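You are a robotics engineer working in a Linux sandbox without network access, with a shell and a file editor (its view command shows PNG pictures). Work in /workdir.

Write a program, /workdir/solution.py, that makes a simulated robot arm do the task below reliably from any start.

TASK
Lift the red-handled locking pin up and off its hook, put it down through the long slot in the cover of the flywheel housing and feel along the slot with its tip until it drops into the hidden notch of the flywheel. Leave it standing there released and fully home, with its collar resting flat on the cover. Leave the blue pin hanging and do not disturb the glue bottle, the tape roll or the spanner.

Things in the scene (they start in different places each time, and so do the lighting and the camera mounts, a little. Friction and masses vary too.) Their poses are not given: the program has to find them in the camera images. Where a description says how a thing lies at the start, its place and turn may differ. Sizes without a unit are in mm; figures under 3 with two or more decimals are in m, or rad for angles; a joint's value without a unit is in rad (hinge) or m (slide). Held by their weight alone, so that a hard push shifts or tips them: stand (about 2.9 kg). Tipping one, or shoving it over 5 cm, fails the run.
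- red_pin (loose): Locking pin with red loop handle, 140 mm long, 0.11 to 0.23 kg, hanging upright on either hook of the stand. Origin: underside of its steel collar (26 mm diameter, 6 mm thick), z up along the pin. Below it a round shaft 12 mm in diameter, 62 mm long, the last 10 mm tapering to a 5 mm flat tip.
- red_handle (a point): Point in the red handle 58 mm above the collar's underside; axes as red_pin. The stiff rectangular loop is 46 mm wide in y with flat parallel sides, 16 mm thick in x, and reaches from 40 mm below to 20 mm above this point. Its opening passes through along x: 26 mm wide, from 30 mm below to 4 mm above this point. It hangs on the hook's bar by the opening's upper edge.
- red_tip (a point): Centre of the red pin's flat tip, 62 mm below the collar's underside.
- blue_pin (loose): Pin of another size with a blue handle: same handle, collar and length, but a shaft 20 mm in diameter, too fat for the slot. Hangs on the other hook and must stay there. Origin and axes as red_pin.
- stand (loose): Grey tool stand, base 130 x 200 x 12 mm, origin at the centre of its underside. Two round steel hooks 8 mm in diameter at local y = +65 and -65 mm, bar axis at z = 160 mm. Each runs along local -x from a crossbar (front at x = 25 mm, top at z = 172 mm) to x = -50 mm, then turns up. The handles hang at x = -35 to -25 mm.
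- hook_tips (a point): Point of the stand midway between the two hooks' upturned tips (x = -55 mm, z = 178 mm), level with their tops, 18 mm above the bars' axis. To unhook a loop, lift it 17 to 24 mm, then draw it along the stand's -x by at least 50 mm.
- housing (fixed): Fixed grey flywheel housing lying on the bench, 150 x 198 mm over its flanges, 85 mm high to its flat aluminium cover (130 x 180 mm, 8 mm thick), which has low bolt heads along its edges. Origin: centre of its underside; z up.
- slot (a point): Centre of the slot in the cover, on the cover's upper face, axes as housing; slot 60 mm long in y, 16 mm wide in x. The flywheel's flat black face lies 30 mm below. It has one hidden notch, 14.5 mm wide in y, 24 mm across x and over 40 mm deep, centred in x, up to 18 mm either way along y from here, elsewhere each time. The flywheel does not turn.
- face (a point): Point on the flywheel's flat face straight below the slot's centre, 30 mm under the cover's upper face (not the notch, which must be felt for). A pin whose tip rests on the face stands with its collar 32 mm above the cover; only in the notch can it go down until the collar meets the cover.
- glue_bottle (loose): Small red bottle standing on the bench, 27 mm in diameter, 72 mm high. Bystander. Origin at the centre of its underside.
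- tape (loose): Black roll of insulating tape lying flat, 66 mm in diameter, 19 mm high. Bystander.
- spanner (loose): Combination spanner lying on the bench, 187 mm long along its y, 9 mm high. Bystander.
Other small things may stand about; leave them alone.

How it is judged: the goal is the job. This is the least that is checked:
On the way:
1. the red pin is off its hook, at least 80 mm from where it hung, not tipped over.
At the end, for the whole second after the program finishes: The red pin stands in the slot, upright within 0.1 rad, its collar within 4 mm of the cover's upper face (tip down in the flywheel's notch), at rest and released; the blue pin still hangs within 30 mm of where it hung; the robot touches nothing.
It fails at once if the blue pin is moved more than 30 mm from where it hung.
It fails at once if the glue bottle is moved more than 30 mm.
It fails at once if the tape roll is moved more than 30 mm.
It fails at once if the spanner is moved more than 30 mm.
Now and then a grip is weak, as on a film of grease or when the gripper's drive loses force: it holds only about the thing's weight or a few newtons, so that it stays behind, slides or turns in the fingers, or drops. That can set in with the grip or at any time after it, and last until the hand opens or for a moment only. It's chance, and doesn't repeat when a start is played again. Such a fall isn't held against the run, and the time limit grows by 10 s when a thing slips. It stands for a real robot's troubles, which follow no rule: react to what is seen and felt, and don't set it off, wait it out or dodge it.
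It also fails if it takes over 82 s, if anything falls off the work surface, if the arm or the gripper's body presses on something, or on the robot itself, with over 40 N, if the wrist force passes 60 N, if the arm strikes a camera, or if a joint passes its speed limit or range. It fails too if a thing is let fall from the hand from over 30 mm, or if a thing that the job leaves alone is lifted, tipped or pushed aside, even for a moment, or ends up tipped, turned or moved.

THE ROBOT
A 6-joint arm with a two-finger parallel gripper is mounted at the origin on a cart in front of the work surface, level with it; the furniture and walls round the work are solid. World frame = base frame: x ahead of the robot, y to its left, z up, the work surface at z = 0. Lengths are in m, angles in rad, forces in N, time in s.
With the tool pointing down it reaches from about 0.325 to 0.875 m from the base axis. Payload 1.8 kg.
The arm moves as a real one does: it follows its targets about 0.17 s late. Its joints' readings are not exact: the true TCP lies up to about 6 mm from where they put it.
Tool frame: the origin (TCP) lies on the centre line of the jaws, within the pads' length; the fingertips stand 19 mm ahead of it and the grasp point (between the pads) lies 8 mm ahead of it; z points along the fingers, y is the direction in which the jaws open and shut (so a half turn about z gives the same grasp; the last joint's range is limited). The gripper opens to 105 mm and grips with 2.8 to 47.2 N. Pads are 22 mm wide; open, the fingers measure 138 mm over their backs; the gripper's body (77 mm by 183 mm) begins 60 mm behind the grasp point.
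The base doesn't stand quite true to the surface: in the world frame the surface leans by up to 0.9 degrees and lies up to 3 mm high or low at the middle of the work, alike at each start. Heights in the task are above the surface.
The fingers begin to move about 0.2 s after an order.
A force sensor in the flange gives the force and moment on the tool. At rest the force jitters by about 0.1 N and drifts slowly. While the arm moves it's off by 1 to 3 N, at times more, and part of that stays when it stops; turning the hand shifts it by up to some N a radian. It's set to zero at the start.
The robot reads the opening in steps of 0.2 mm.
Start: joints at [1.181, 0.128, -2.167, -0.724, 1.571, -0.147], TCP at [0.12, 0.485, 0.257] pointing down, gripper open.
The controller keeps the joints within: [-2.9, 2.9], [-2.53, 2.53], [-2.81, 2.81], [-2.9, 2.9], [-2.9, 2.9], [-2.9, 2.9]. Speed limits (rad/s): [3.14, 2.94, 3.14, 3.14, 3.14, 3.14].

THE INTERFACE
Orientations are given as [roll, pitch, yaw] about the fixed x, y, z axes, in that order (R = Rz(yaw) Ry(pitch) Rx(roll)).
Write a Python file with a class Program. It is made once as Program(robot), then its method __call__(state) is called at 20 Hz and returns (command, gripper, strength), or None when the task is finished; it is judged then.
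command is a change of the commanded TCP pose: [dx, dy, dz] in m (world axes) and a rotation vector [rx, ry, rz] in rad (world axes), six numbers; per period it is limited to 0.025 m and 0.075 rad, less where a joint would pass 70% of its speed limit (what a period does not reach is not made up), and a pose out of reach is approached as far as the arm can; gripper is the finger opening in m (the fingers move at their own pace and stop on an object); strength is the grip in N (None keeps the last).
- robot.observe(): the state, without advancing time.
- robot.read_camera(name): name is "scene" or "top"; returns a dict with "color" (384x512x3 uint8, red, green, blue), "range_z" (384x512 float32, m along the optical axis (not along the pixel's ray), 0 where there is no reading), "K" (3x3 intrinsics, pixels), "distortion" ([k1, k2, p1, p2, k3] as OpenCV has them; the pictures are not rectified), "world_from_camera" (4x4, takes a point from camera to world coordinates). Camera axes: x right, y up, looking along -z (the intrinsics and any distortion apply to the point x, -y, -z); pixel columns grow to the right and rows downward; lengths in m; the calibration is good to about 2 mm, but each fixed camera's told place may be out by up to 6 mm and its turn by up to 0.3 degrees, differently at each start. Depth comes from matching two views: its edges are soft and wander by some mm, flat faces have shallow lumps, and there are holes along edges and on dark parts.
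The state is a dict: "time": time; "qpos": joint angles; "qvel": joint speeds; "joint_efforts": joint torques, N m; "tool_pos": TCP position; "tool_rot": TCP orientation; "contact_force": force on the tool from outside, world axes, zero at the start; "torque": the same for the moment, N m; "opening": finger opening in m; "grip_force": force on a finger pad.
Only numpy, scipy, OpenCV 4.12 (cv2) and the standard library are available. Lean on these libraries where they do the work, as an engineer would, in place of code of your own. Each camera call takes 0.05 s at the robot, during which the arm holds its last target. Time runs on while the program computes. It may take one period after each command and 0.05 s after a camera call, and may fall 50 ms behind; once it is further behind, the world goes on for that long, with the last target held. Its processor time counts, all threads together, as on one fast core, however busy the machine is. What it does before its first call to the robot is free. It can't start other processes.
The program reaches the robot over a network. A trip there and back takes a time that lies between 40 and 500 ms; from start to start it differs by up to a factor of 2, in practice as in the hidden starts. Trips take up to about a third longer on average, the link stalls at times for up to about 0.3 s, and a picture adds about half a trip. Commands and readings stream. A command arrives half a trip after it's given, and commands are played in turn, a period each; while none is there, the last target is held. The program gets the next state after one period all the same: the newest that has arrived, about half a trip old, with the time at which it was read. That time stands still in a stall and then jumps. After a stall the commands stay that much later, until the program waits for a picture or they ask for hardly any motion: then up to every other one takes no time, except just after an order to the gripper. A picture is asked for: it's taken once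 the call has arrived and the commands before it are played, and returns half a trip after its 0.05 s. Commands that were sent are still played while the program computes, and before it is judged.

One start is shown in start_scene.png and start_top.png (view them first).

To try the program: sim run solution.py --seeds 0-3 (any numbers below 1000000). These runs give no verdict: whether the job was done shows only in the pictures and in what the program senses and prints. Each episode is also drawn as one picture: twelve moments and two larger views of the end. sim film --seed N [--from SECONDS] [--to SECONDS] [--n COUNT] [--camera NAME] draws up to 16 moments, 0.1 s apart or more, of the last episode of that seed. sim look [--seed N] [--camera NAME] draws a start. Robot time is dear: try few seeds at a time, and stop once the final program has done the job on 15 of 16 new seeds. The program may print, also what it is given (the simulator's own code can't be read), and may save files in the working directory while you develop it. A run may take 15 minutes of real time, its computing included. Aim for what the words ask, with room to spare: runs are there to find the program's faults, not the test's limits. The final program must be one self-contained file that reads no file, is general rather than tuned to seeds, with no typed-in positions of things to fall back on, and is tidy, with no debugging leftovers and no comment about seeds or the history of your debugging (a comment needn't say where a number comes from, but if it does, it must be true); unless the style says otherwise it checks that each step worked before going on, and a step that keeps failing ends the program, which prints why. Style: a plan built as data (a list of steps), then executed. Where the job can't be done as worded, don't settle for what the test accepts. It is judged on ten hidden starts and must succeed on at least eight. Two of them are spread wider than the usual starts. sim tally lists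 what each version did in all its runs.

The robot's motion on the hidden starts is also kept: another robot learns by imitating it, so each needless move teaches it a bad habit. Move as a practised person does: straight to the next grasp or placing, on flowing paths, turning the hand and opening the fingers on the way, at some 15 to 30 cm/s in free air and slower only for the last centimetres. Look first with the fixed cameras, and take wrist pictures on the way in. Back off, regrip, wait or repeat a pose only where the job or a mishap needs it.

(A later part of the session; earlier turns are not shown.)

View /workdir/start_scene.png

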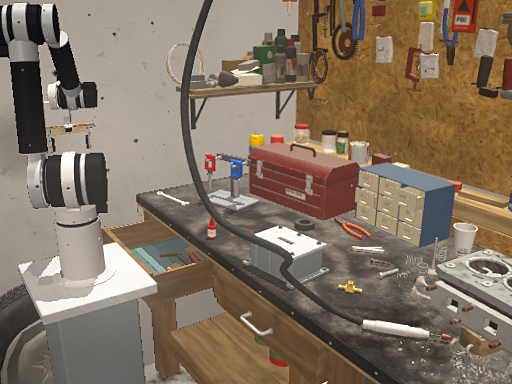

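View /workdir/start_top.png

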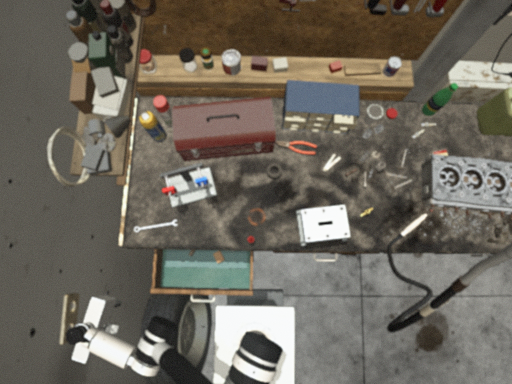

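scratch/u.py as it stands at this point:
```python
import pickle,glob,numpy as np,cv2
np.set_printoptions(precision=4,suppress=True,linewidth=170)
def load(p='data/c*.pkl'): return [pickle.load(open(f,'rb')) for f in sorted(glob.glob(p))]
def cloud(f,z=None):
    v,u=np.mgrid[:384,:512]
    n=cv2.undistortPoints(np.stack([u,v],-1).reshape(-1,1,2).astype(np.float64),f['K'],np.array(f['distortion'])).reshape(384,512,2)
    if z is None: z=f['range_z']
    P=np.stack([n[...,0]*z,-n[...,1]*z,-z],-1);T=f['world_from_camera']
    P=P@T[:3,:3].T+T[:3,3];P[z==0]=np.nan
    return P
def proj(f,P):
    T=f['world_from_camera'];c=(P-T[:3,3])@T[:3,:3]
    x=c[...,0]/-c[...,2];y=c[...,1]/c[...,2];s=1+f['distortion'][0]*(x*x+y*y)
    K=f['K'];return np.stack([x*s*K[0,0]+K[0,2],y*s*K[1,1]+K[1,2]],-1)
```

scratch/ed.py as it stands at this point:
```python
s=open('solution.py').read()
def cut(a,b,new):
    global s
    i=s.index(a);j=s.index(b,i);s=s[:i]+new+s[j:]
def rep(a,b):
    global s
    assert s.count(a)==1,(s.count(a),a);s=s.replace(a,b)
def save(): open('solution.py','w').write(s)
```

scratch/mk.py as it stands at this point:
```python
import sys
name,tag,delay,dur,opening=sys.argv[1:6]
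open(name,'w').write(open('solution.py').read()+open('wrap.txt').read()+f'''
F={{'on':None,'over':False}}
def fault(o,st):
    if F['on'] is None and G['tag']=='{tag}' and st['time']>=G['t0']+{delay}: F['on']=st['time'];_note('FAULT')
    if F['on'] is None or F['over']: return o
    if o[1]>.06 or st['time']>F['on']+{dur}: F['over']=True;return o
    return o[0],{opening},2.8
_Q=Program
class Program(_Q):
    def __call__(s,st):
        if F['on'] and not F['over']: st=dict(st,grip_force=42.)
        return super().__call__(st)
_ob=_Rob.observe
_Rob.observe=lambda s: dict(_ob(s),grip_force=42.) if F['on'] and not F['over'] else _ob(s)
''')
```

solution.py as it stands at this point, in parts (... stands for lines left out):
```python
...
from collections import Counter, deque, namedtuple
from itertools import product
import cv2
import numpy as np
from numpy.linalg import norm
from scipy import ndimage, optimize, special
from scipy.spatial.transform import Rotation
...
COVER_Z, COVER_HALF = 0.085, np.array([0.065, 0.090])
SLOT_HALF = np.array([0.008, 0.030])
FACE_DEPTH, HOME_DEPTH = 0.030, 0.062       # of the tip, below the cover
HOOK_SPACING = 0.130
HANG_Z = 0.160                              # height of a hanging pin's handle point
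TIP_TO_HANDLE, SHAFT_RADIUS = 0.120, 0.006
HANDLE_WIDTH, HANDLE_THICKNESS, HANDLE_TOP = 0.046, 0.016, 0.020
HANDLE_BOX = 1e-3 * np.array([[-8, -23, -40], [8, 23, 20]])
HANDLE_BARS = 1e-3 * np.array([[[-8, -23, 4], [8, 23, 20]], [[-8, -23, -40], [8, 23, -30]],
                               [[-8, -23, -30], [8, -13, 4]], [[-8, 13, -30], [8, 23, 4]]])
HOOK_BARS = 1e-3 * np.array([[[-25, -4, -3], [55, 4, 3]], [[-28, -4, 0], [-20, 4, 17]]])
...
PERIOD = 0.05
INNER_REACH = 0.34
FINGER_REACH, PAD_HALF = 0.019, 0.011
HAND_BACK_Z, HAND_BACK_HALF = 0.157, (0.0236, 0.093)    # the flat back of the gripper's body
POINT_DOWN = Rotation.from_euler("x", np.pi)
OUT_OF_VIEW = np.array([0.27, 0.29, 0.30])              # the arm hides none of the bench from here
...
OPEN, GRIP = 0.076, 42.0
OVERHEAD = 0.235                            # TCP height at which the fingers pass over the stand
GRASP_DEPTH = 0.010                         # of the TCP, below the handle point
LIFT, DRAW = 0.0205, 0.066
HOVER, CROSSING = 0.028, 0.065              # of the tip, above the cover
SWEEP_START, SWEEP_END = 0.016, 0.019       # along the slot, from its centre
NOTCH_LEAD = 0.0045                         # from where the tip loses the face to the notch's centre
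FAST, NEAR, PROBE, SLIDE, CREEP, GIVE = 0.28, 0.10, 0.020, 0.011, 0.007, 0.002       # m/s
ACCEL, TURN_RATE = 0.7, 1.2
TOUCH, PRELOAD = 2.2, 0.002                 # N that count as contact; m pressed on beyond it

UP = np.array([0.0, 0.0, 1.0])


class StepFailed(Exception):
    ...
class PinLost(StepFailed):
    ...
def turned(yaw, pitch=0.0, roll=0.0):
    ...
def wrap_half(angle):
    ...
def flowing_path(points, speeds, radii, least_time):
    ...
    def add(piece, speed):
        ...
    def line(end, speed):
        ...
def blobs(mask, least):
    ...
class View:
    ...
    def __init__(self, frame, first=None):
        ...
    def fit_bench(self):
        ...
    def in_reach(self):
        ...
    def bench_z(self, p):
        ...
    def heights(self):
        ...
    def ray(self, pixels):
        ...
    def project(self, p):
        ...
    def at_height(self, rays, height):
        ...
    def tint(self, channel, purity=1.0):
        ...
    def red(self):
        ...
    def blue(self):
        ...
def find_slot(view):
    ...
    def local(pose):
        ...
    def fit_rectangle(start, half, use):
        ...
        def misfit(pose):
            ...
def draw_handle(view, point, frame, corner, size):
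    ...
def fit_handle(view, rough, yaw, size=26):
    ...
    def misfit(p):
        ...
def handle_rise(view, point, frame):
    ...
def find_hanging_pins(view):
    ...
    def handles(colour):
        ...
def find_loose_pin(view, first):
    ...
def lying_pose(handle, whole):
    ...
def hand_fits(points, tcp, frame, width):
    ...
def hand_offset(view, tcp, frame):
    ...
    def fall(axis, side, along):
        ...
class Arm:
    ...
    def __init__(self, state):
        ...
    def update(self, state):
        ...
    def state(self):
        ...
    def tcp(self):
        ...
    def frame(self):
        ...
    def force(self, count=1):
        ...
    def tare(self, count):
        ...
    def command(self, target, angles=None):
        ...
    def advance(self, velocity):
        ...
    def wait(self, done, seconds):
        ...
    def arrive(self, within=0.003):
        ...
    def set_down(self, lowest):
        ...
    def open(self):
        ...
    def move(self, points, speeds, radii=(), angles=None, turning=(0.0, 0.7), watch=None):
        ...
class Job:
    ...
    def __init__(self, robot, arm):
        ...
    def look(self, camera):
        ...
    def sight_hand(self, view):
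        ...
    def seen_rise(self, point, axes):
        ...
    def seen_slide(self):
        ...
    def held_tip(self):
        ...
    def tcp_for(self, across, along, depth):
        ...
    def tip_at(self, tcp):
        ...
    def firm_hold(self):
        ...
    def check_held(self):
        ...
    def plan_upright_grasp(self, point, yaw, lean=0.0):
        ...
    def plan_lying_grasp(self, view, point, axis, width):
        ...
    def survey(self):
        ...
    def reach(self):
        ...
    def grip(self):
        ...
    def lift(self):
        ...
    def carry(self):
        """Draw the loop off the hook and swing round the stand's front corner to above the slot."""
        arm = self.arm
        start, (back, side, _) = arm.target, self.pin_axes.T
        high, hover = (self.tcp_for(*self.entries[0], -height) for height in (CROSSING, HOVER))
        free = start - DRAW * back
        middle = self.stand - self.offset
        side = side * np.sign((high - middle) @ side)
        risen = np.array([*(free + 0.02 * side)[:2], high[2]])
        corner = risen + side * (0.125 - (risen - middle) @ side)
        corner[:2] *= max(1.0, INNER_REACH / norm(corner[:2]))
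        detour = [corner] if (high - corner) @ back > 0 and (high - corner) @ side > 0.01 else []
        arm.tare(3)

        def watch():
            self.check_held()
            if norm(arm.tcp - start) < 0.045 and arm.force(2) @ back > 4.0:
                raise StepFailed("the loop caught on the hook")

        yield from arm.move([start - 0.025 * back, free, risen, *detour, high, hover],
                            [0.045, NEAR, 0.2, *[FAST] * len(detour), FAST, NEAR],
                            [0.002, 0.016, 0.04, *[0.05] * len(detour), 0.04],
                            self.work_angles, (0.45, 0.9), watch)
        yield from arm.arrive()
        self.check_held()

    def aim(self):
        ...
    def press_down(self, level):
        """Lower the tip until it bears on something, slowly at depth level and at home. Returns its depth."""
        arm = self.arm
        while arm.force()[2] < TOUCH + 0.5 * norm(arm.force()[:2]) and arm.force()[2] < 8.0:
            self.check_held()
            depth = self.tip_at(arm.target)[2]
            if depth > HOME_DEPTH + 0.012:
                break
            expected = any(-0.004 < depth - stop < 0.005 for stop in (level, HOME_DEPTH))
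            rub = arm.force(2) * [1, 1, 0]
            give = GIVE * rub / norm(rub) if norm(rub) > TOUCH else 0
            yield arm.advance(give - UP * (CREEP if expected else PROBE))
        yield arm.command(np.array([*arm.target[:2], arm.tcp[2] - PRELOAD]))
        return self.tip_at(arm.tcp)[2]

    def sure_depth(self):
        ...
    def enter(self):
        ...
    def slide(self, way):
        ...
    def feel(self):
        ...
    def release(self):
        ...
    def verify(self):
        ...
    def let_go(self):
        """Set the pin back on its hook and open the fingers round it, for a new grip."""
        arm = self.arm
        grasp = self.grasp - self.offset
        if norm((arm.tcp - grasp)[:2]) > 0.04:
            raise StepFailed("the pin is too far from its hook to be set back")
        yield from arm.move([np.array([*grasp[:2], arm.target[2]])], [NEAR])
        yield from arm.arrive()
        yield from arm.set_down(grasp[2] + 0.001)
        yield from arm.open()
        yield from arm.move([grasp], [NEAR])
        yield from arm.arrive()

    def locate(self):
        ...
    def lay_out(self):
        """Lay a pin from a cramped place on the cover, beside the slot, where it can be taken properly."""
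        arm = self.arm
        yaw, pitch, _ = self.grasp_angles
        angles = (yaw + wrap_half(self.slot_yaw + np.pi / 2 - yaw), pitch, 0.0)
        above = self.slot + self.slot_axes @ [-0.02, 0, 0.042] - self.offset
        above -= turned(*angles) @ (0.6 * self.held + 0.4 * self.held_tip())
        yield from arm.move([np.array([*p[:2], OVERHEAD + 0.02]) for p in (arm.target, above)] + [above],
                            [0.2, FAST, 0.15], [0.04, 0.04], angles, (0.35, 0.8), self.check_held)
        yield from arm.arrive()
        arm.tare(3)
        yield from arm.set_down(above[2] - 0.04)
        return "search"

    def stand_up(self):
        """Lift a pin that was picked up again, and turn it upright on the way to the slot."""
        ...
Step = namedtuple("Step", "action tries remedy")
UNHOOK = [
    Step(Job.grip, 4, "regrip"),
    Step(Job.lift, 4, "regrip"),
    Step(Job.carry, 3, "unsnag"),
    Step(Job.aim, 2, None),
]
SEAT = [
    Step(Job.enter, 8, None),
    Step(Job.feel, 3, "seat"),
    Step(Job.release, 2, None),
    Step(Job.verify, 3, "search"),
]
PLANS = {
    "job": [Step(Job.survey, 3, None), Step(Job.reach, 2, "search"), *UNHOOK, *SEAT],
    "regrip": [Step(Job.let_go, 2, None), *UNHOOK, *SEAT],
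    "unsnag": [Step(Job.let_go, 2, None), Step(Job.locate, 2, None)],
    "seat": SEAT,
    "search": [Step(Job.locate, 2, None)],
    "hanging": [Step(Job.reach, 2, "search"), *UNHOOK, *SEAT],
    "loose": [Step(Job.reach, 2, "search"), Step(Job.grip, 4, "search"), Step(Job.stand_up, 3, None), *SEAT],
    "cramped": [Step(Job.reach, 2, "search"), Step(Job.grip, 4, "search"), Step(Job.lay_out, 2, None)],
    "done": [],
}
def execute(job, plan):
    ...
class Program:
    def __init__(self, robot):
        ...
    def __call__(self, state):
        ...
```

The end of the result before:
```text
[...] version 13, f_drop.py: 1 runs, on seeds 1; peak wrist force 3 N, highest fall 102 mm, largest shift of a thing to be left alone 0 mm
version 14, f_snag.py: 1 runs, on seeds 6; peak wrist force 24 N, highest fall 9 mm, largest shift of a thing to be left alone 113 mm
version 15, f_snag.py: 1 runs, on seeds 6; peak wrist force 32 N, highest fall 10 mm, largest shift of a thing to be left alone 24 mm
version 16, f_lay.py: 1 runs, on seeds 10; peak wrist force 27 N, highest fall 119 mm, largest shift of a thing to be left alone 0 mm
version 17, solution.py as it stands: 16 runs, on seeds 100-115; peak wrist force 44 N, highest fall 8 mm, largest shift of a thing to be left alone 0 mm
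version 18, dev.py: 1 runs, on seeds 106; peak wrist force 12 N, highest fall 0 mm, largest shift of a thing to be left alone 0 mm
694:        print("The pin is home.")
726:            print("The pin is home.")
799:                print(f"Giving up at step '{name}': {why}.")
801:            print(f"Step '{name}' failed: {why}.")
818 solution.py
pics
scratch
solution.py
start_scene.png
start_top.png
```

```bash
cd /workdir/scratch; python3 - <<'E'
from u import *
np.set_printoptions(precision=1)
for n in('1799219037475969061','1799219185648509342'):
  log=load(f'data/g{n}.pkl')[0][0];i=[l[0] for l in log].index('carry');p0=log[i-1][1];print()
  for l in log[i:i+24]+log[i+24:i+90:4]: print(l[0],'%.2f'%l[2]['time'],(l[1]-p0)*1e3,(l[2]['tool_pos']-p0)*1e3,l[3][2],'%.1f'%(l[2]['opening']*1e3))
E
cd ..; sim film --seed 6 --from 5.2 --to 9.6 --n 12
```

View /workdir/pics/film_38_6.png

```text

carry 5.08 [-0.9 -0.1  0. ] [-1.   0.1 -0.4] [-0.2  0.2 -0.5] 45.8
carry 5.34 [-3.  -0.2  0. ] [-0.3  0.3  0.6] [-0.4 -0.1 -0.9] 45.8
carry 5.39 [-5.2 -0.3  0. ] [-0.2  0.4  0.7] [-0.5 -0.1 -0.6] 45.8
carry 5.44 [-7.5 -0.5  0. ] [-0.1  0.4  0.8] [-0.2  0.3 -0.3] 45.8
carry 5.49 [-9.7 -0.6  0. ] [-0.1  0.4  0.9] [-0.4 -0.1 -0.4] 46.2
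carry 5.54 [-12.   -0.7   0. ] [-0.1  0.4  0.8] [-0.3  0.  -0.3] 46.2
carry 5.59 [-14.2  -0.9   0. ] [-0.   0.4  1. ] [-0.4  0.1 -0.5] 46.2
carry 5.64 [-16.4  -1.    0. ] [-0.2  0.4  1.8] [0.5 0.6 0.3] 46.2
carry 5.69 [-18.7  -1.2   0. ] [-1.9 -0.3  1.7] [-0.4  0.4  2.1] 47.4
carry 5.74 [-20.9  -1.3   0. ] [-4.2 -1.1  1.6] [-0.3  0.2  1.8] 47.8
carry 5.79 [-23.2  -1.4   0. ] [-6.5 -1.8  1.7] [-0.7 -0.4  1.5] 47.8
carry 5.84 [-26.4  -1.6   0. ] [-8.6 -2.6  1.9] [0.1 0.2 1.5] 48.0
carry 5.89 [-31.2  -1.9   0. ] [-10.8  -3.3   1.9] [ 0.7 -0.1  1.3] 48.0
carry 5.94 [-36.2  -2.2   0. ] [-13.   -4.1   1.8] [0.1 0.  1.7] 48.0
carry 5.99 [-41.2  -2.6   0. ] [-15.3  -4.2   1.7] [0.5 0.5 2.1] 46.4
carry 6.03 [-46.1  -2.9   0. ] [-17.4  -4.    1.7] [0.8 0.3 2.7] 46.2
carry 6.09 [-51.2  -3.2   0. ] [-20.7  -3.5   1.6] [ 0.9 -0.8  4.7] 46.2
carry 6.13 [-56.8  -3.7   1. ] [-23.5  -3.1   1.6] [2.2 0.4 4.4] 46.2
carry 6.19 [-61.   -4.5   3.1] [-27.6  -2.8   2. ] [5.8 0.1 2.1] 46.2
let_go 6.24 [-60.1  -4.4   3.1] [-32.3  -2.9   1.8] [5.4 0.6 2.8] 46.2
let_go 6.29 [-57.6  -4.2   3.1] [-37.1  -3.1   1.8] [ 5.7 -0.   3. ] 46.2
let_go 6.33 [-53.4  -3.8   3.1] [-41.2  -3.3   1.8] [5.4 0.1 1.7] 46.2
let_go 6.39 [-48.6  -3.4   3.1] [-47.2  -3.7   2. ] [5.  0.1 1.2] 46.2
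let_go 6.44 [-43.7  -3.    3.1] [-52.2  -4.2   2.3] [3.1 0.4 0.3] 46.2
let_go 6.49 [-38.8  -2.6   3.1] [-55.7  -4.4   3.2] [ 1.6  0.6 -0.3] 46.2
let_go 6.68 [-19.3  -1.    3.1] [-52.9  -2.7   6.5] [-0.3 -0.4 -0.2] 46.2
let_go 6.89 [-2.9  0.4  3.1] [-33.7   2.3   5. ] [-0.4 -0.5 -0.2] 46.2
let_go 7.08 [-2.   0.4  3.1] [-14.3   2.1   3.5] [-0.5 -0.1 -0.1] 46.2
let_go 7.29 [-2.   0.4  1.1] [-3.4  1.4  3.2] [0.  0.1 0. ] 46.2
let_go 7.49 [-2.   0.4 -2.9] [-2.1  1.   4. ] [-0.2 -0.1 -0.3] 46.2
let_go 7.69 [-2.   0.4 -4.9] [-1.6  1.   1.3] [-2.3 -0.6 11.1] 46.2
let_go 7.89 [-2.   0.4 -4.9] [0.5 1.8 1. ] [-7.8 -3.1 23.8] 46.2
let_go 8.09 [-2.   0.4 -7.8] [ 0.2  1.6 -1.6] [0.5 0.2 3. ] 63.9
let_go 8.29 [ -2.    0.4 -21.9] [-0.1  1.6 -2.8] [-0.1 -0.3  1.6] 75.8
let_go 8.49 [ -2.    0.4 -22.7] [ -0.8   1.3 -12. ] [0.2 0.1 1.9] 76.0
grip 8.91 [ -2.    0.4 -22.7] [ -2.    1.  -22.6] [ 0.1 -0.2  0.1] 76.0
lift 9.11 [ -2.    0.4 -21.8] [ -1.9   1.  -22.6] [ 0.9 -1.  -0. ] 47.8
lift 9.31 [-2.   0.4 -5.7] [ -1.9   0.8 -22.6] [-0.2 -0.1 -0.4] 47.6
lift 9.51 [-2.   0.4 -2.2] [ -3.3   0.3 -19.8] [ 0.1 -0.1 -2.9] 47.6
lift 9.71 [-2.   0.4 -2.2] [-3.6  0.2 -4.1] [-0.4  0.5 -1.6] 47.6
carry 10.12 [-9.5 -0.  -2.2] [-1.9  0.8 -0.9] [ 0.1  0.2 -0.1] 47.6

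carry 5.03 [-0.9 -0.1  0. ] [-1.3 -0.1 -0.8] [-0.3 -0.2 -0.4] 45.8
carry 5.29 [-3.  -0.2  0. ] [-0.4  0.3  0.5] [-0.   0.5 -0.2] 45.8
carry 5.34 [-5.2 -0.3  0. ] [-0.2  0.3  0.7] [-0.2  0.3 -0.6] 45.8
carry 5.39 [-7.5 -0.5  0. ] [-0.1  0.4  0.8] [-0.3  0.2 -0.4] 45.8
carry 5.44 [-9.7 -0.6  0. ] [-0.1  0.4  0.8] [-0.2  0.5 -0.2] 46.0
carry 5.49 [-12.   -0.7   0. ] [-0.1  0.4  0.8] [-0.2  0.4 -0.1] 46.0
carry 5.54 [-14.2  -0.9   0. ] [-0.   0.4  1.1] [-0.1  0.2 -0.2] 46.0
carry 5.59 [-16.4  -1.    0. ] [-0.3  0.3  1.8] [0.8 0.5 0.9] 46.0
carry 5.64 [-18.7  -1.2   0. ] [-2.1 -0.3  1.8] [0.3 0.8 1.4] 47.2
carry 5.69 [-20.9  -1.3   0. ] [-4.3 -1.1  1.7] [-0.2  0.6  2.3] 47.8
carry 5.74 [-23.2  -1.4   0. ] [-6.5 -1.8  1.8] [-0.   0.9  2.1] 47.8
carry 5.79 [-26.4  -1.6   0. ] [-8.7 -2.6  1.9] [-0.5  0.1  1.9] 48.0
carry 5.84 [-31.2  -1.9   0. ] [-10.9  -3.3   1.8] [0.7 0.3 1.8] 48.0
carry 5.89 [-36.2  -2.2   0. ] [-13.   -4.    1.8] [ 1.6 -0.6  1.6] 48.0
carry 5.94 [-41.2  -2.6   0. ] [-15.3  -4.1   1.8] [0.9 0.2 2.9] 46.6
carry 5.99 [-46.1  -2.9   0. ] [-17.9  -3.8   1.8] [1.1 0.8 3.2] 46.6
carry 6.03 [-51.2  -3.2   0. ] [-20.3  -3.4   1.7] [1.4 0.7 4.2] 46.6
carry 6.09 [-56.8  -3.7   0.9] [-23.9  -2.9   2.1] [ 5.8 -0.2  3.6] 46.6
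let_go 6.13 [-55.9  -3.7   0.9] [-27.1  -2.9   2. ] [6.  0.5 2.8] 46.6
let_go 6.19 [-53.3  -3.5   0.9] [-32.3  -3.    1.8] [5.1 0.  3.1] 46.6
let_go 6.24 [-49.1  -3.1   0.9] [-36.9  -3.2   1.9] [5.8 1.  3.3] 46.6
let_go 6.29 [-44.1  -2.8   0.9] [-41.8  -3.5   1.9] [6.1 0.4 2.7] 46.6
let_go 6.33 [-39.2  -2.4   0.9] [-46.   -3.7   2. ] [4.3 0.4 1.3] 46.6
let_go 6.39 [-34.2  -2.    0.9] [-50.6  -4.    2.2] [2.1 0.3 0.4] 46.6
let_go 6.44 [-29.3  -1.6   0.9] [-52.1  -3.8   2.7] [1.3 0.6 0. ] 46.6
let_go 6.64 [-9.5 -0.1  0.9] [-43.2  -0.4   5.2] [-0.7 -0.4 -0.1] 46.6
let_go 6.84 [-1.8  0.4  0.9] [-24.    2.9   1.9] [0.4 0.1 0. ] 46.6
let_go 7.04 [-1.8  0.4  0.9] [-6.4  2.8  1.7] [-0.8  0.4  3.2] 46.6
let_go 7.24 [-1.8  0.4  0.9] [-2.4  1.4  1.8] [-0.5  0.3  0.9] 46.6
let_go 7.43 [-1.8  0.4  0.9] [-2.   0.9  1.9] [0.1 0.5 0. ] 46.6
let_go 7.64 [-1.8  0.4 -6.2] [-1.5  0.9  2.3] [0.  0.  1.3] 71.8
let_go 7.84 [ -1.8   0.4 -22. ] [-1.8  0.8  0.6] [-0.1  0.5  2.3] 76.0
let_go 8.03 [ -1.8   0.4 -22.8] [ 1.4  1.9 -9.1] [ 0.3 -0.   1.9] 76.0
locate 8.24 [ -1.8   0.4 -19.4] [ -1.3   1.  -22.5] [0.3 0.4 1.4] 76.0
locate 8.44 [-1.8  0.4  8.2] [ -1.4   1.  -22.5] [0.2 0.7 1.9] 76.0
locate 8.64 [-1.8  0.4 47.9] [ -4.7  -0.1 -16.6] [0.  0.1 1. ] 76.0
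locate 8.84 [-1.8  0.4 87.6] [-4.9 -0.1 18. ] [0.4 0.  1.8] 76.0
locate 9.04 [ -5.9   0.7 121.7] [-4.2  0.1 58. ] [0.7 0.1 1.8] 76.0
locate 9.24 [-29.8   2.4 133.5] [-4.2  0.1 96.9] [ 0.5 -0.7  1.2] 76.0
locate 9.44 [-79.4   5.9 133.6] [-11.7  -2.3 124.7] [1.3 0.3 1. ] 76.0
locate 9.64 [-134.9    9.9  133.6] [-43.7  -0.7 133. ] [0.7 0.3 1.4] 76.0
picture: /workdir/pics/part_1_6.png
```

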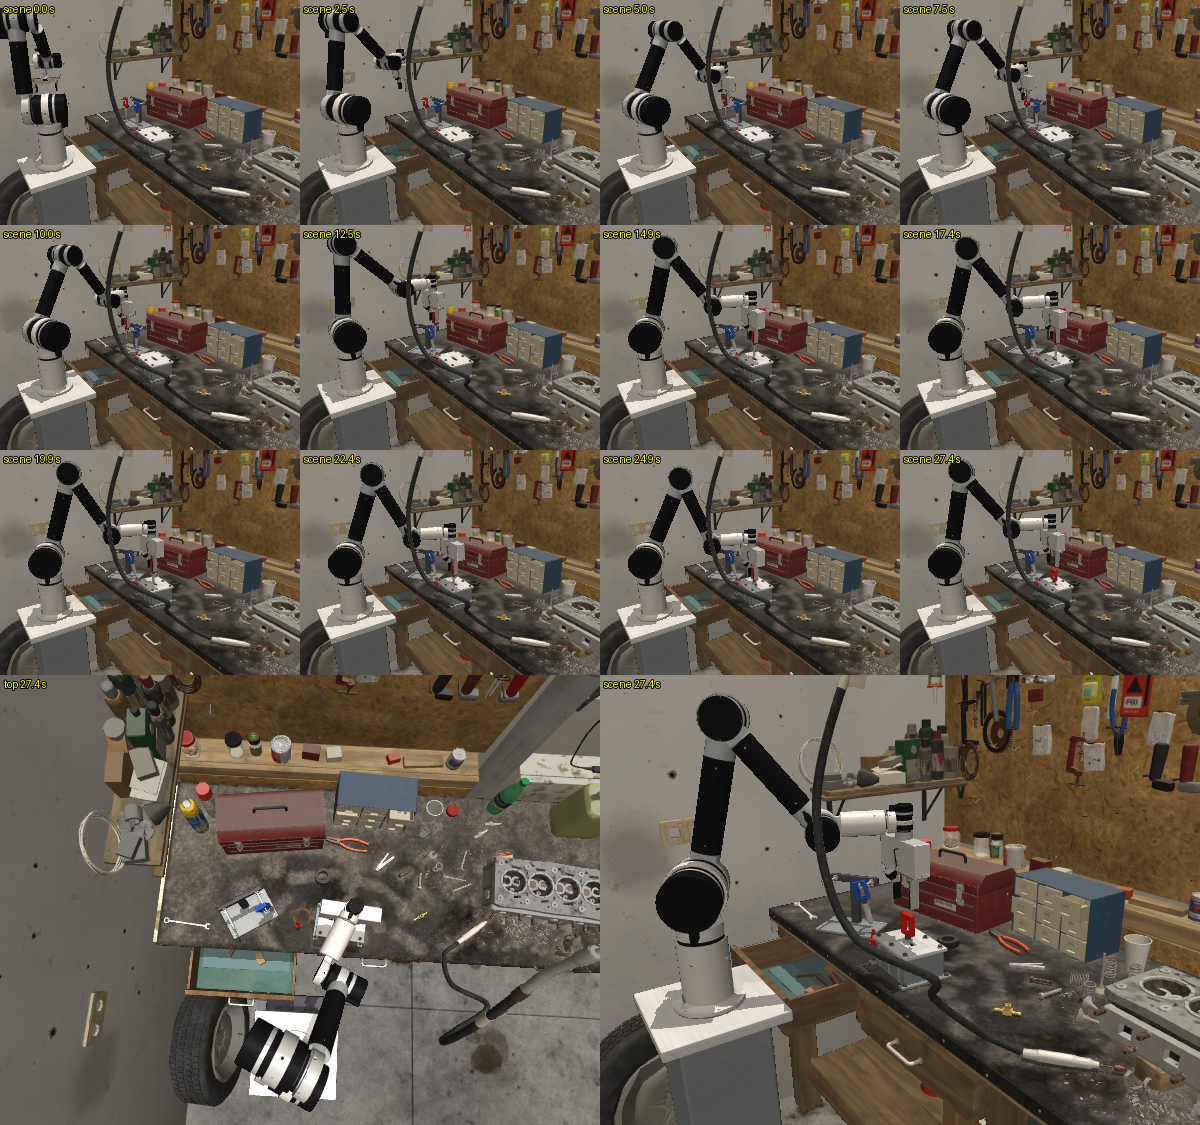

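```bash
cd /workdir/scratch; python3 - <<'E'
from u import *
for log,_ in load('data/g*.pkl'):
  T=[l[0] for l in log]
  if 'carry' not in T: continue
  i=T.index('carry');g=T.index('grip');F=np.array([l[2]['contact_force'] for l in log]);P=np.array([l[2]['tool_pos'] for l in log])
  b=log[i][1]-log[i+6][1];b/=np.linalg.norm(b)
  z0=F[g-3:g+1].mean(0);z1=F[i-3:i].mean(0);d=np.linalg.norm(P-log[i-1][1],axis=1)
  j=i+np.argmax(d[i:]>.03);k=i+np.argmax(d[i:]>.045)
  m=np.array([F[n-2:n+1].mean(0) for n in range(i,j)]);m2=np.array([F[n-1:n+1].mean(0) for n in range(i,k)])
  print('W %.2f  maxFz vs empty %.2f vs lifted %.2f  back %.2f'%(z0[2]-z1[2],m[:,2].max()-z0[2],m[:,2].max()-z1[2],((m2-z1)@b).max()),'SNAG' if 'let_go' in T[i:] else '')
E
```

```text
W 0.73  maxFz vs empty -0.47 vs lifted 0.26  back 1.40 
W 1.12  maxFz vs empty -0.91 vs lifted 0.21  back 0.28 
W 1.63  maxFz vs empty -1.41 vs lifted 0.21  back 0.79 
W 1.87  maxFz vs empty -1.08 vs lifted 0.79  back 0.70 
W 1.23  maxFz vs empty -0.69 vs lifted 0.54  back 0.81 
W 0.77  maxFz vs empty -0.37 vs lifted 0.40  back 0.55 
W 1.36  maxFz vs empty -0.67 vs lifted 0.70  back 1.73 
W 1.38  maxFz vs empty -0.81 vs lifted 0.56  back 0.93 
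W 1.37  maxFz vs empty -0.70 vs lifted 0.68  back 1.43 
W 1.71  maxFz vs empty -1.05 vs lifted 0.66  back 1.40 
W 1.87  maxFz vs empty -0.94 vs lifted 0.93  back 0.59 
W 1.24  maxFz vs empty -1.09 vs lifted 0.15  back 0.65 
W 1.64  maxFz vs empty -0.91 vs lifted 0.73  back 1.24 
W 1.54  maxFz vs empty -0.95 vs lifted 0.59  back 0.94 
W 0.95  maxFz vs empty -0.68 vs lifted 0.27  back 1.10 
W 1.84  maxFz vs empty -0.92 vs lifted 0.92  back 0.58 
W 1.50  maxFz vs empty -1.34 vs lifted 0.15  back 1.07 
W 1.65  maxFz vs empty -0.81 vs lifted 0.83  back 0.73 
W 1.45  maxFz vs empty -0.67 vs lifted 0.77  back 0.70 
W 0.91  maxFz vs empty -0.70 vs lifted 0.22  back 0.57 
W 0.69  maxFz vs empty -0.46 vs lifted 0.24  back 1.44 
W 1.46  maxFz vs empty 2.80 vs lifted 4.26  back 5.83 SNAG
W 1.49  maxFz vs empty 2.37 vs lifted 3.86  back 5.83 SNAG
W 1.37  maxFz vs empty -0.70 vs lifted 0.68  back 1.43 
W 1.89  maxFz vs empty -1.10 vs lifted 0.79  back 1.52
```

```bash
cd /workdir; cat > scratch/e6.py <<'E'
from ed import *
rep('''        arm.tare(3)

        def watch():
            self.check_held()
            if norm(arm.tcp - start) < 0.045 and arm.force(2) @ back > 4.0:
                raise StepFailed("the loop caught on the hook")
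''','''        laden = arm.force(3)

        def watch():
            self.check_held()
            drawn = norm(arm.tcp - start)
            if drawn < 0.03 and arm.force(3)[2] > max(-0.1, laden[2] + 0.7):
                raise StepFailed("the pin sank back onto the hook")
            if drawn < 0.045 and (arm.force(2) - laden) @ back > 3.0:
                raise StepFailed("the loop caught on the hook")
''')
rep("start - 0.025 * back","start - 0.033 * back");rep("[0.045, NEAR, 0.2,","[0.037, NEAR, 0.2,")
rep('''        yield from arm.move([np.array([*grasp[:2], arm.target[2]])], [NEAR])
''','''        yield arm.command(arm.target + np.clip(arm.tcp - arm.target, -0.015, 0.015) * [1, 1, 0])
        yield from arm.move([np.array([*grasp[:2], arm.target[2]])], [NEAR])
''')
rep("0.28, 0.10, 0.020, 0.011","0.28, 0.10, 0.016, 0.011")
rep("-0.004 < depth - stop < 0.005","-0.003 < depth - stop < 0.005")
save()
E
python3 scratch/e6.py; cp solution.py scratch/; cd scratch; python3 mk.py f_snag.py carry 0 .25 .048; python3 mk.py f_snag2.py carry .3 .25 .048;python3 mk.py f_slide.py enter .2 .12 .0465; rm solution.py; cd ..; sim run scratch/f_snag.py --seeds 6; sim run scratch/f_snag2.py --seeds 106;sim run scratch/f_slide.py --seeds 106; sim tally | tail -3
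```

```text
seed 6: stopped at 27.42 s: the program stopped with an error, or used up its computing time (27.42 s, 0.17 s of it while the program computed)
  peaks (forces smoothed over 0.04 s; joint_speed as a share of its limit): {'wrist_N': 16.52, 'joint_speed': 0.22}
  printed:
    Traceback (most recent call last):
      File "/workdir/scratch/f_snag.py", line 873, in __call__
        return super().__call__(st)
               ~~~~~~~~~~~~~~~~^^^^
      File "/workdir/scratch/f_snag.py", line 860, in __call__
        pickle.dump((s.log,s.pics),open(f'/workdir/data/g{n}.pkl','wb'));return None
                                   ~~~~^^^^^^^^^^^^^^^^^^^^^^^^^^^^^^^^
    FileNotFoundError: [Errno 2] No such file or directory: '/workdir/data/g1799219874024160257.pkl'
    Step 'carry' failed: the pin sank back onto the hook.
    The pin is home.
    survey@0.0 (off [-0.7 -1.9 -1.6]) (rise [-2.5  0.1]) reach@0.5 grip@3.9 (off [ 1.3 -2.3  0.6]) lift@4.4 (rise [2.6 1.5]) carry@5.3 FAULT let_go@5.7 locate@7.3 reach@10.0 grip@12.4 (off [ 0.8 -2.5  1.3]) lift@12.9 (rise [1.8 4.2]) carry@13.8 aim@17.7 (off [ 0.7 -2.7  0.7]) enter@18.0 (touch [ 0.8 16.2 30.8]) feel@21.7 (gap [-0.9 10.7 32.8]) (touch [ 0.3  7.  62.6]) release@25.7 verify@27.1 (rise [-0.2  4. ])
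    log 1799219874024160257 slot [ 495.8 -152.3   82.8] -0.10 pin [ 496.5 -145.4  140.8] 0.07 held [ 0.2 -0.   8.3] maxF [ 6.1  3.5 16.5] mingrip 0.0
seed 6 drawn, picture: /workdir/pics/film_58_6.png
1 run
seed 106: stopped at 32.75 s: the program stopped with an error, or used up its computing time (32.75 s, 0.11 s of it while the program computed)
  peaks (forces smoothed over 0.04 s; joint_speed as a share of its limit): {'wrist_N': 27.58, 'joint_speed': 0.2}
  printed:
    Traceback (most recent call last):
      File "/workdir/scratch/f_snag2.py", line 873, in __call__
        return super().__call__(st)
               ~~~~~~~~~~~~~~~~^^^^
      File "/workdir/scratch/f_snag2.py", line 860, in __call__
        pickle.dump((s.log,s.pics),open(f'/workdir/data/g{n}.pkl','wb'));return None
                                   ~~~~^^^^^^^^^^^^^^^^^^^^^^^^^^^^^^^^
    FileNotFoundError: [Errno 2] No such file or directory: '/workdir/data/g1799219921333066516.pkl'
    Step 'carry' failed: the pin sank back onto the hook.
    The pin is home.
    survey@0.0 (off [-0.5 -2.1 -5. ]) (rise [ 3.2 -1.8]) reach@0.7 grip@4.4 (off [-0.4 -6.  -5.4]) lift@5.0 (rise [3.4 2.2]) carry@6.0 FAULT let_go@6.9 locate@9.2 reach@12.3 grip@15.0 (off [-0.2 -5.  -5.1]) lift@15.7 (rise [2.9 1.1]) carry@16.7 aim@20.8 (off [-2.2 -6.3 -5.5]) enter@21.1 (touch [ 0.7 16.2 30.3]) feel@24.6 (gap [-0.2 -6.6 31.7]) (touch [ 0.5 -9.1 61.8]) release@30.8 verify@32.3 (rise [6.3 3.2])
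    log 1799219921333066516 slot [ 579.  -250.9   77.6] -0.03 pin [ 578.7 -260.   135.6] -0.09 held [-0.4 -0.   8.6] maxF [ 2.7  2.8 12.2] mingrip 0.0
seed 106 drawn, picture: /workdir/pics/film_59_106.png
1 run
seed 106: stopped at 21.12 s: the program stopped with an error, or used up its computing time (21.12 s, 0.09 s of it while the program computed)
  peaks (forces smoothed over 0.04 s; joint_speed as a share of its limit): {'wrist_N': 23.29, 'joint_speed': 0.2}
  printed:
    Traceback (most recent call last):
      File "/workdir/scratch/f_slide.py", line 873, in __call__
        return super().__call__(st)
               ~~~~~~~~~~~~~~~~^^^^
      File "/workdir/scratch/f_slide.py", line 860, in __call__
        pickle.dump((s.log,s.pics),open(f'/workdir/data/g{n}.pkl','wb'));return None
                                   ~~~~^^^^^^^^^^^^^^^^^^^^^^^^^^^^^^^^
    FileNotFoundError: [Errno 2] No such file or directory: '/workdir/data/g1799219962368432704.pkl'
    The pin is home.
    survey@0.0 (off [-0.5 -2.1 -5. ]) (rise [ 2.9 -2.1]) reach@0.7 grip@4.4 (off [-0.4 -6.2 -5.4]) lift@5.0 (rise [3.7 2.5]) carry@6.0 aim@10.0 (off [-2.  -5.3 -4.6]) enter@10.4 FAULT (touch [ 1.2 16.3 -6.8]) (rise [-36.5 -37.7]) feel@11.5 (gap [-1.5  1.4 29.9]) (touch [ 1.7 -3.4 30.3]) (gap [-0.2 -6.3 32.5]) (touch [ 0.6 -9.9 61.9]) release@19.0 verify@20.7 (rise [0.4 3.4])
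    log 1799219962368432704 slot [ 579.  -250.9   77.6] -0.03 pin [ 578.7 -260.8  135.6] -0.10 held [ -1.1   0.  -27.8] maxF [ 3.1  6.  22.3] mingrip 0.0
seed 106 drawn, picture: /workdir/pics/film_60_106.png
1 run
version 20, scratch/f_snag2.py: 1 runs, on seeds 106; peak wrist force 28 N, highest fall 6 mm, largest shift of a thing to be left alone 2 mm
version 21, scratch/f_slide.py: 1 runs, on seeds 106; peak wrist force 23 N, highest fall 23 mm, largest shift of a thing to be left alone 0 mm
The program as it stands hasn't run.
```

```bash
cd /workdir; (sim run solution.py --seeds 200-207; sim run solution.py --seeds 208-215) | grep -v "drawn\|printed:" | sed 's/peaks (.*limit)//'; sim tally | tail -4; python3 - <<'E'
import cv2,glob,numpy as np
T=[]
for s in range(200,216):
    im=cv2.imread(glob.glob(f'pics/film_*_{s}.png')[0]);c=cv2.resize(im[830:1020,770:1050],None,fx=1.75,fy=1.75,interpolation=2)
    c=cv2.convertScaleAbs(c,alpha=1.4);cv2.putText(c,str(s),(5,20),0,.7,(0,255,255),2);T.append(c)
cv2.imwrite('pics/ends2.png',np.vstack([np.hstack(T[i:i+4]) for i in range(0,16,4)]))
E
```

View /workdir/pics/ends2.png

```text
seed 200: ran (19.4 s, 0.07 s of it while the program computed)
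  : {'wrist_N': 28.3, 'joint_speed': 0.19}
    The pin is home.
seed 201: ran (22.22 s, 0.08 s of it while the program computed)
  : {'wrist_N': 24.79, 'joint_speed': 0.25}
    The pin is home.
seed 202: ran (22.22 s, 0.07 s of it while the program computed)
  : {'wrist_N': 13.63, 'joint_speed': 0.33}
    The pin is home.
seed 203: ran (19.32 s, 0.11 s of it while the program computed)
  : {'wrist_N': 11.66, 'joint_speed': 0.18}
    The pin is home.
seed 204: ran (21.48 s, 0.07 s of it while the program computed)
  : {'wrist_N': 14.58, 'joint_speed': 0.18}
    The pin is home.
seed 205: ran (22.16 s, 0.07 s of it while the program computed)
  : {'wrist_N': 11.57, 'joint_speed': 0.22}
    The pin is home.
seed 206: ran (21.4 s, 0.07 s of it while the program computed)
  : {'wrist_N': 15.94, 'joint_speed': 0.19}
    The pin is home.
seed 207: ran (21.92 s, 0.07 s of it while the program computed)
  : {'wrist_N': 12.13, 'joint_speed': 0.21}
    The pin is home.
8 run
seed 208: ran (19.51 s, 0.08 s of it while the program computed)
  : {'wrist_N': 27.65, 'joint_speed': 0.17}
    The pin is home.
seed 209: ran (17.35 s, 0.08 s of it while the program computed)
  : {'wrist_N': 13.57, 'joint_speed': 0.22}
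    The pin is home.
seed 210: ran (21.12 s, 0.06 s of it while the program computed)
  : {'wrist_N': 14.6, 'joint_speed': 0.23}
    The pin is home.
seed 211: ran (19.78 s, 0.07 s of it while the program computed)
  : {'wrist_N': 21.52, 'joint_speed': 0.21}
    The pin is home.
seed 212: ran (21.81 s, 0.06 s of it while the program computed)
  : {'wrist_N': 14.31, 'joint_speed': 0.32}
    The pin is home.
seed 213: ran (18.82 s, 0.06 s of it while the program computed)
  : {'wrist_N': 31.75, 'joint_speed': 0.19}
    The pin is home.
seed 214: ran (18.47 s, 0.06 s of it while the program computed)
  : {'wrist_N': 15.37, 'joint_speed': 0.24}
    The pin is home.
seed 215: ran (24.19 s, 0.07 s of it while the program computed)
  : {'wrist_N': 12.65, 'joint_speed': 0.36}
    The pin is home.
8 run
version 19, scratch/f_snag.py: 1 runs, on seeds 6; peak wrist force 16 N, highest fall 9 mm, largest shift of a thing to be left alone 0 mm
version 20, scratch/f_snag2.py: 1 runs, on seeds 106; peak wrist force 28 N, highest fall 6 mm, largest shift of a thing to be left alone 2 mm
version 21, scratch/f_slide.py: 1 runs, on seeds 106; peak wrist force 23 N, highest fall 23 mm, largest shift of a thing to be left alone 0 mm
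version 22, solution.py as it stands: 16 runs, on seeds 200-215; peak wrist force 32 N, highest fall 6 mm, largest shift of a thing to be left alone 0 mm
```

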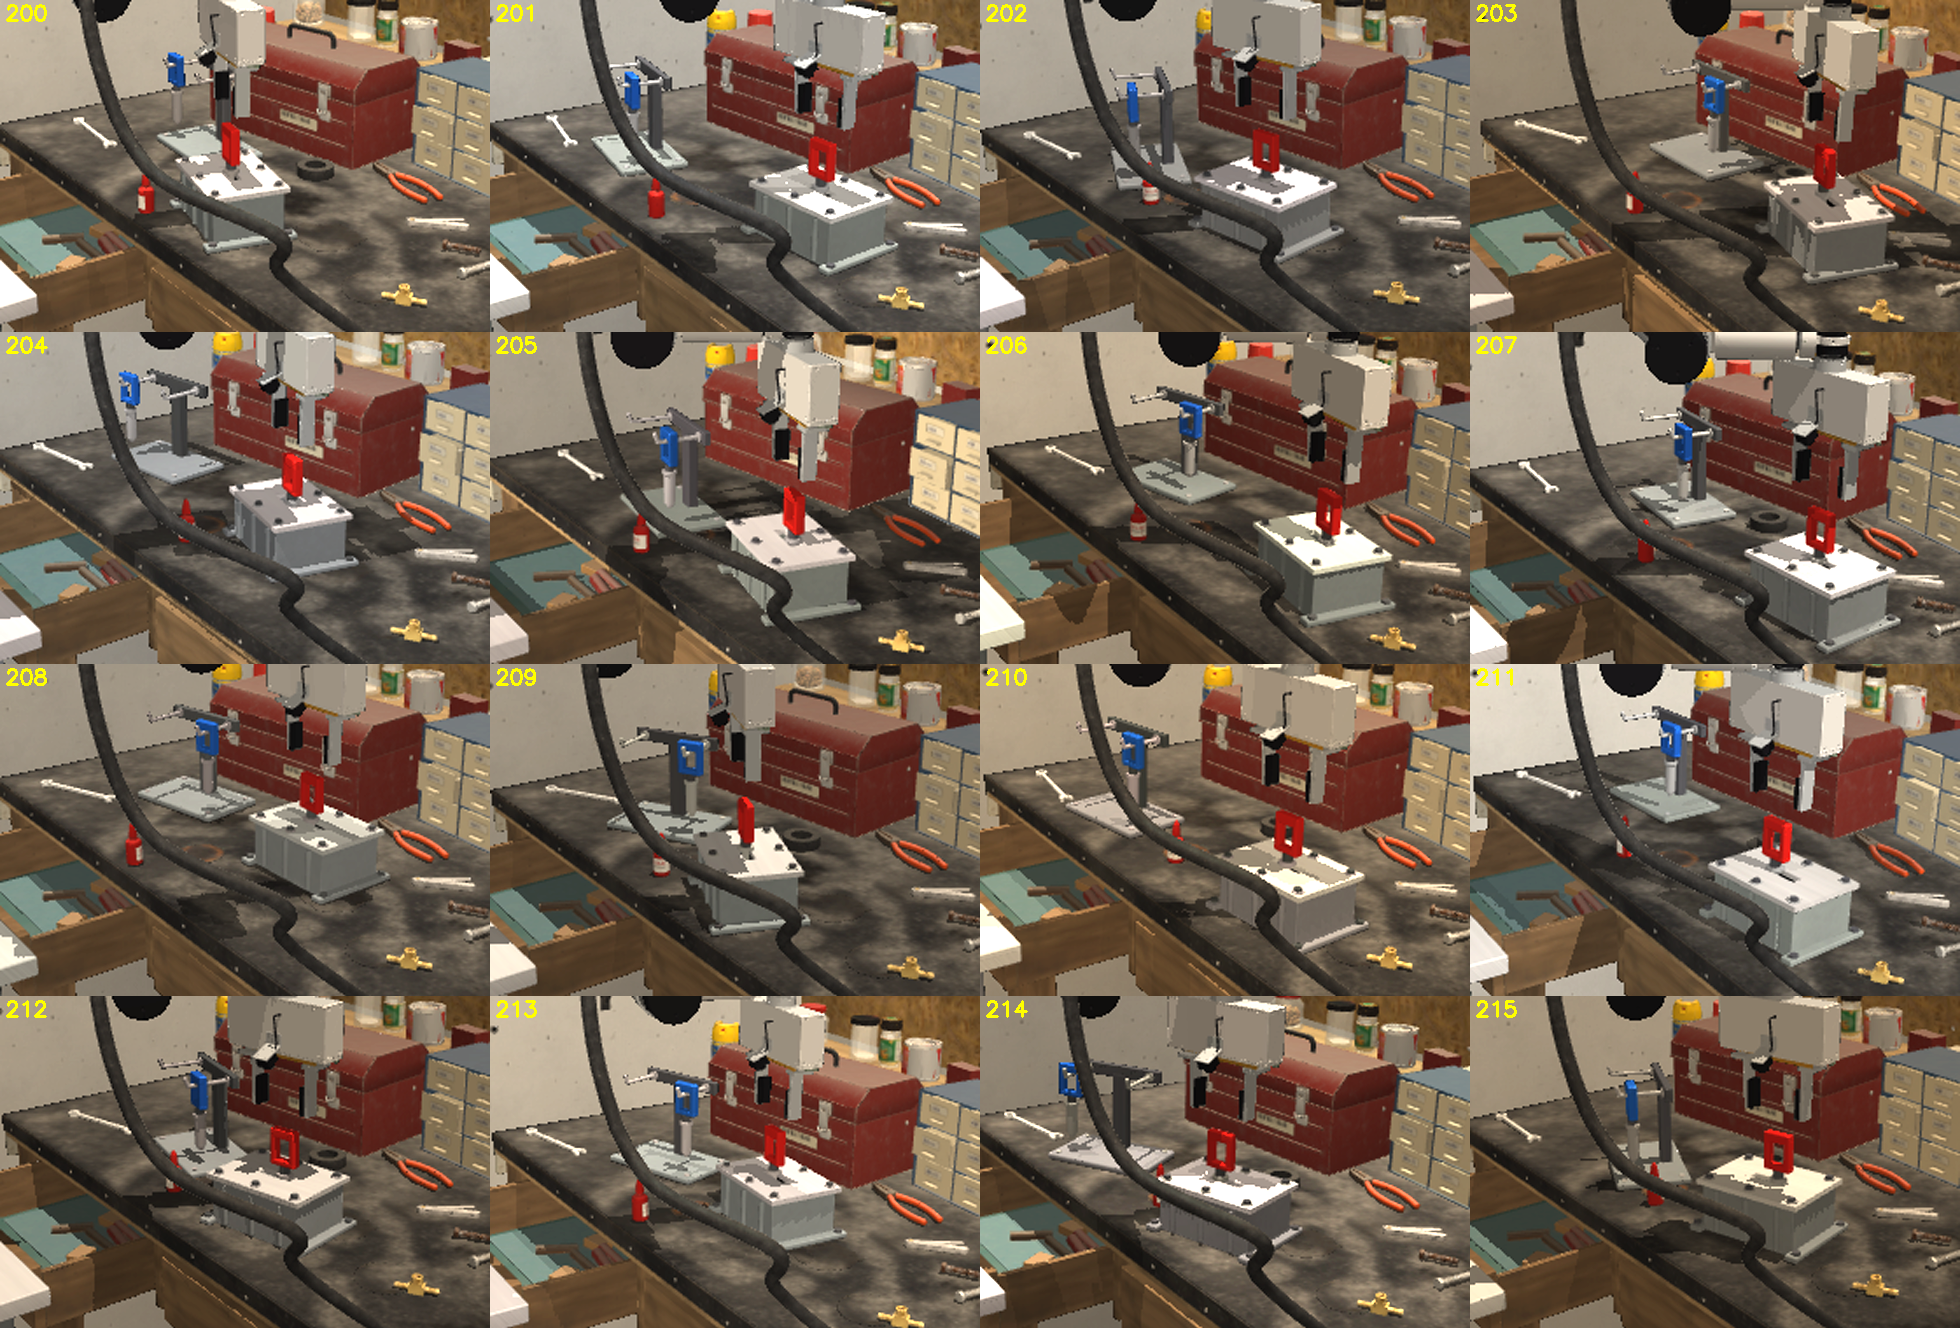

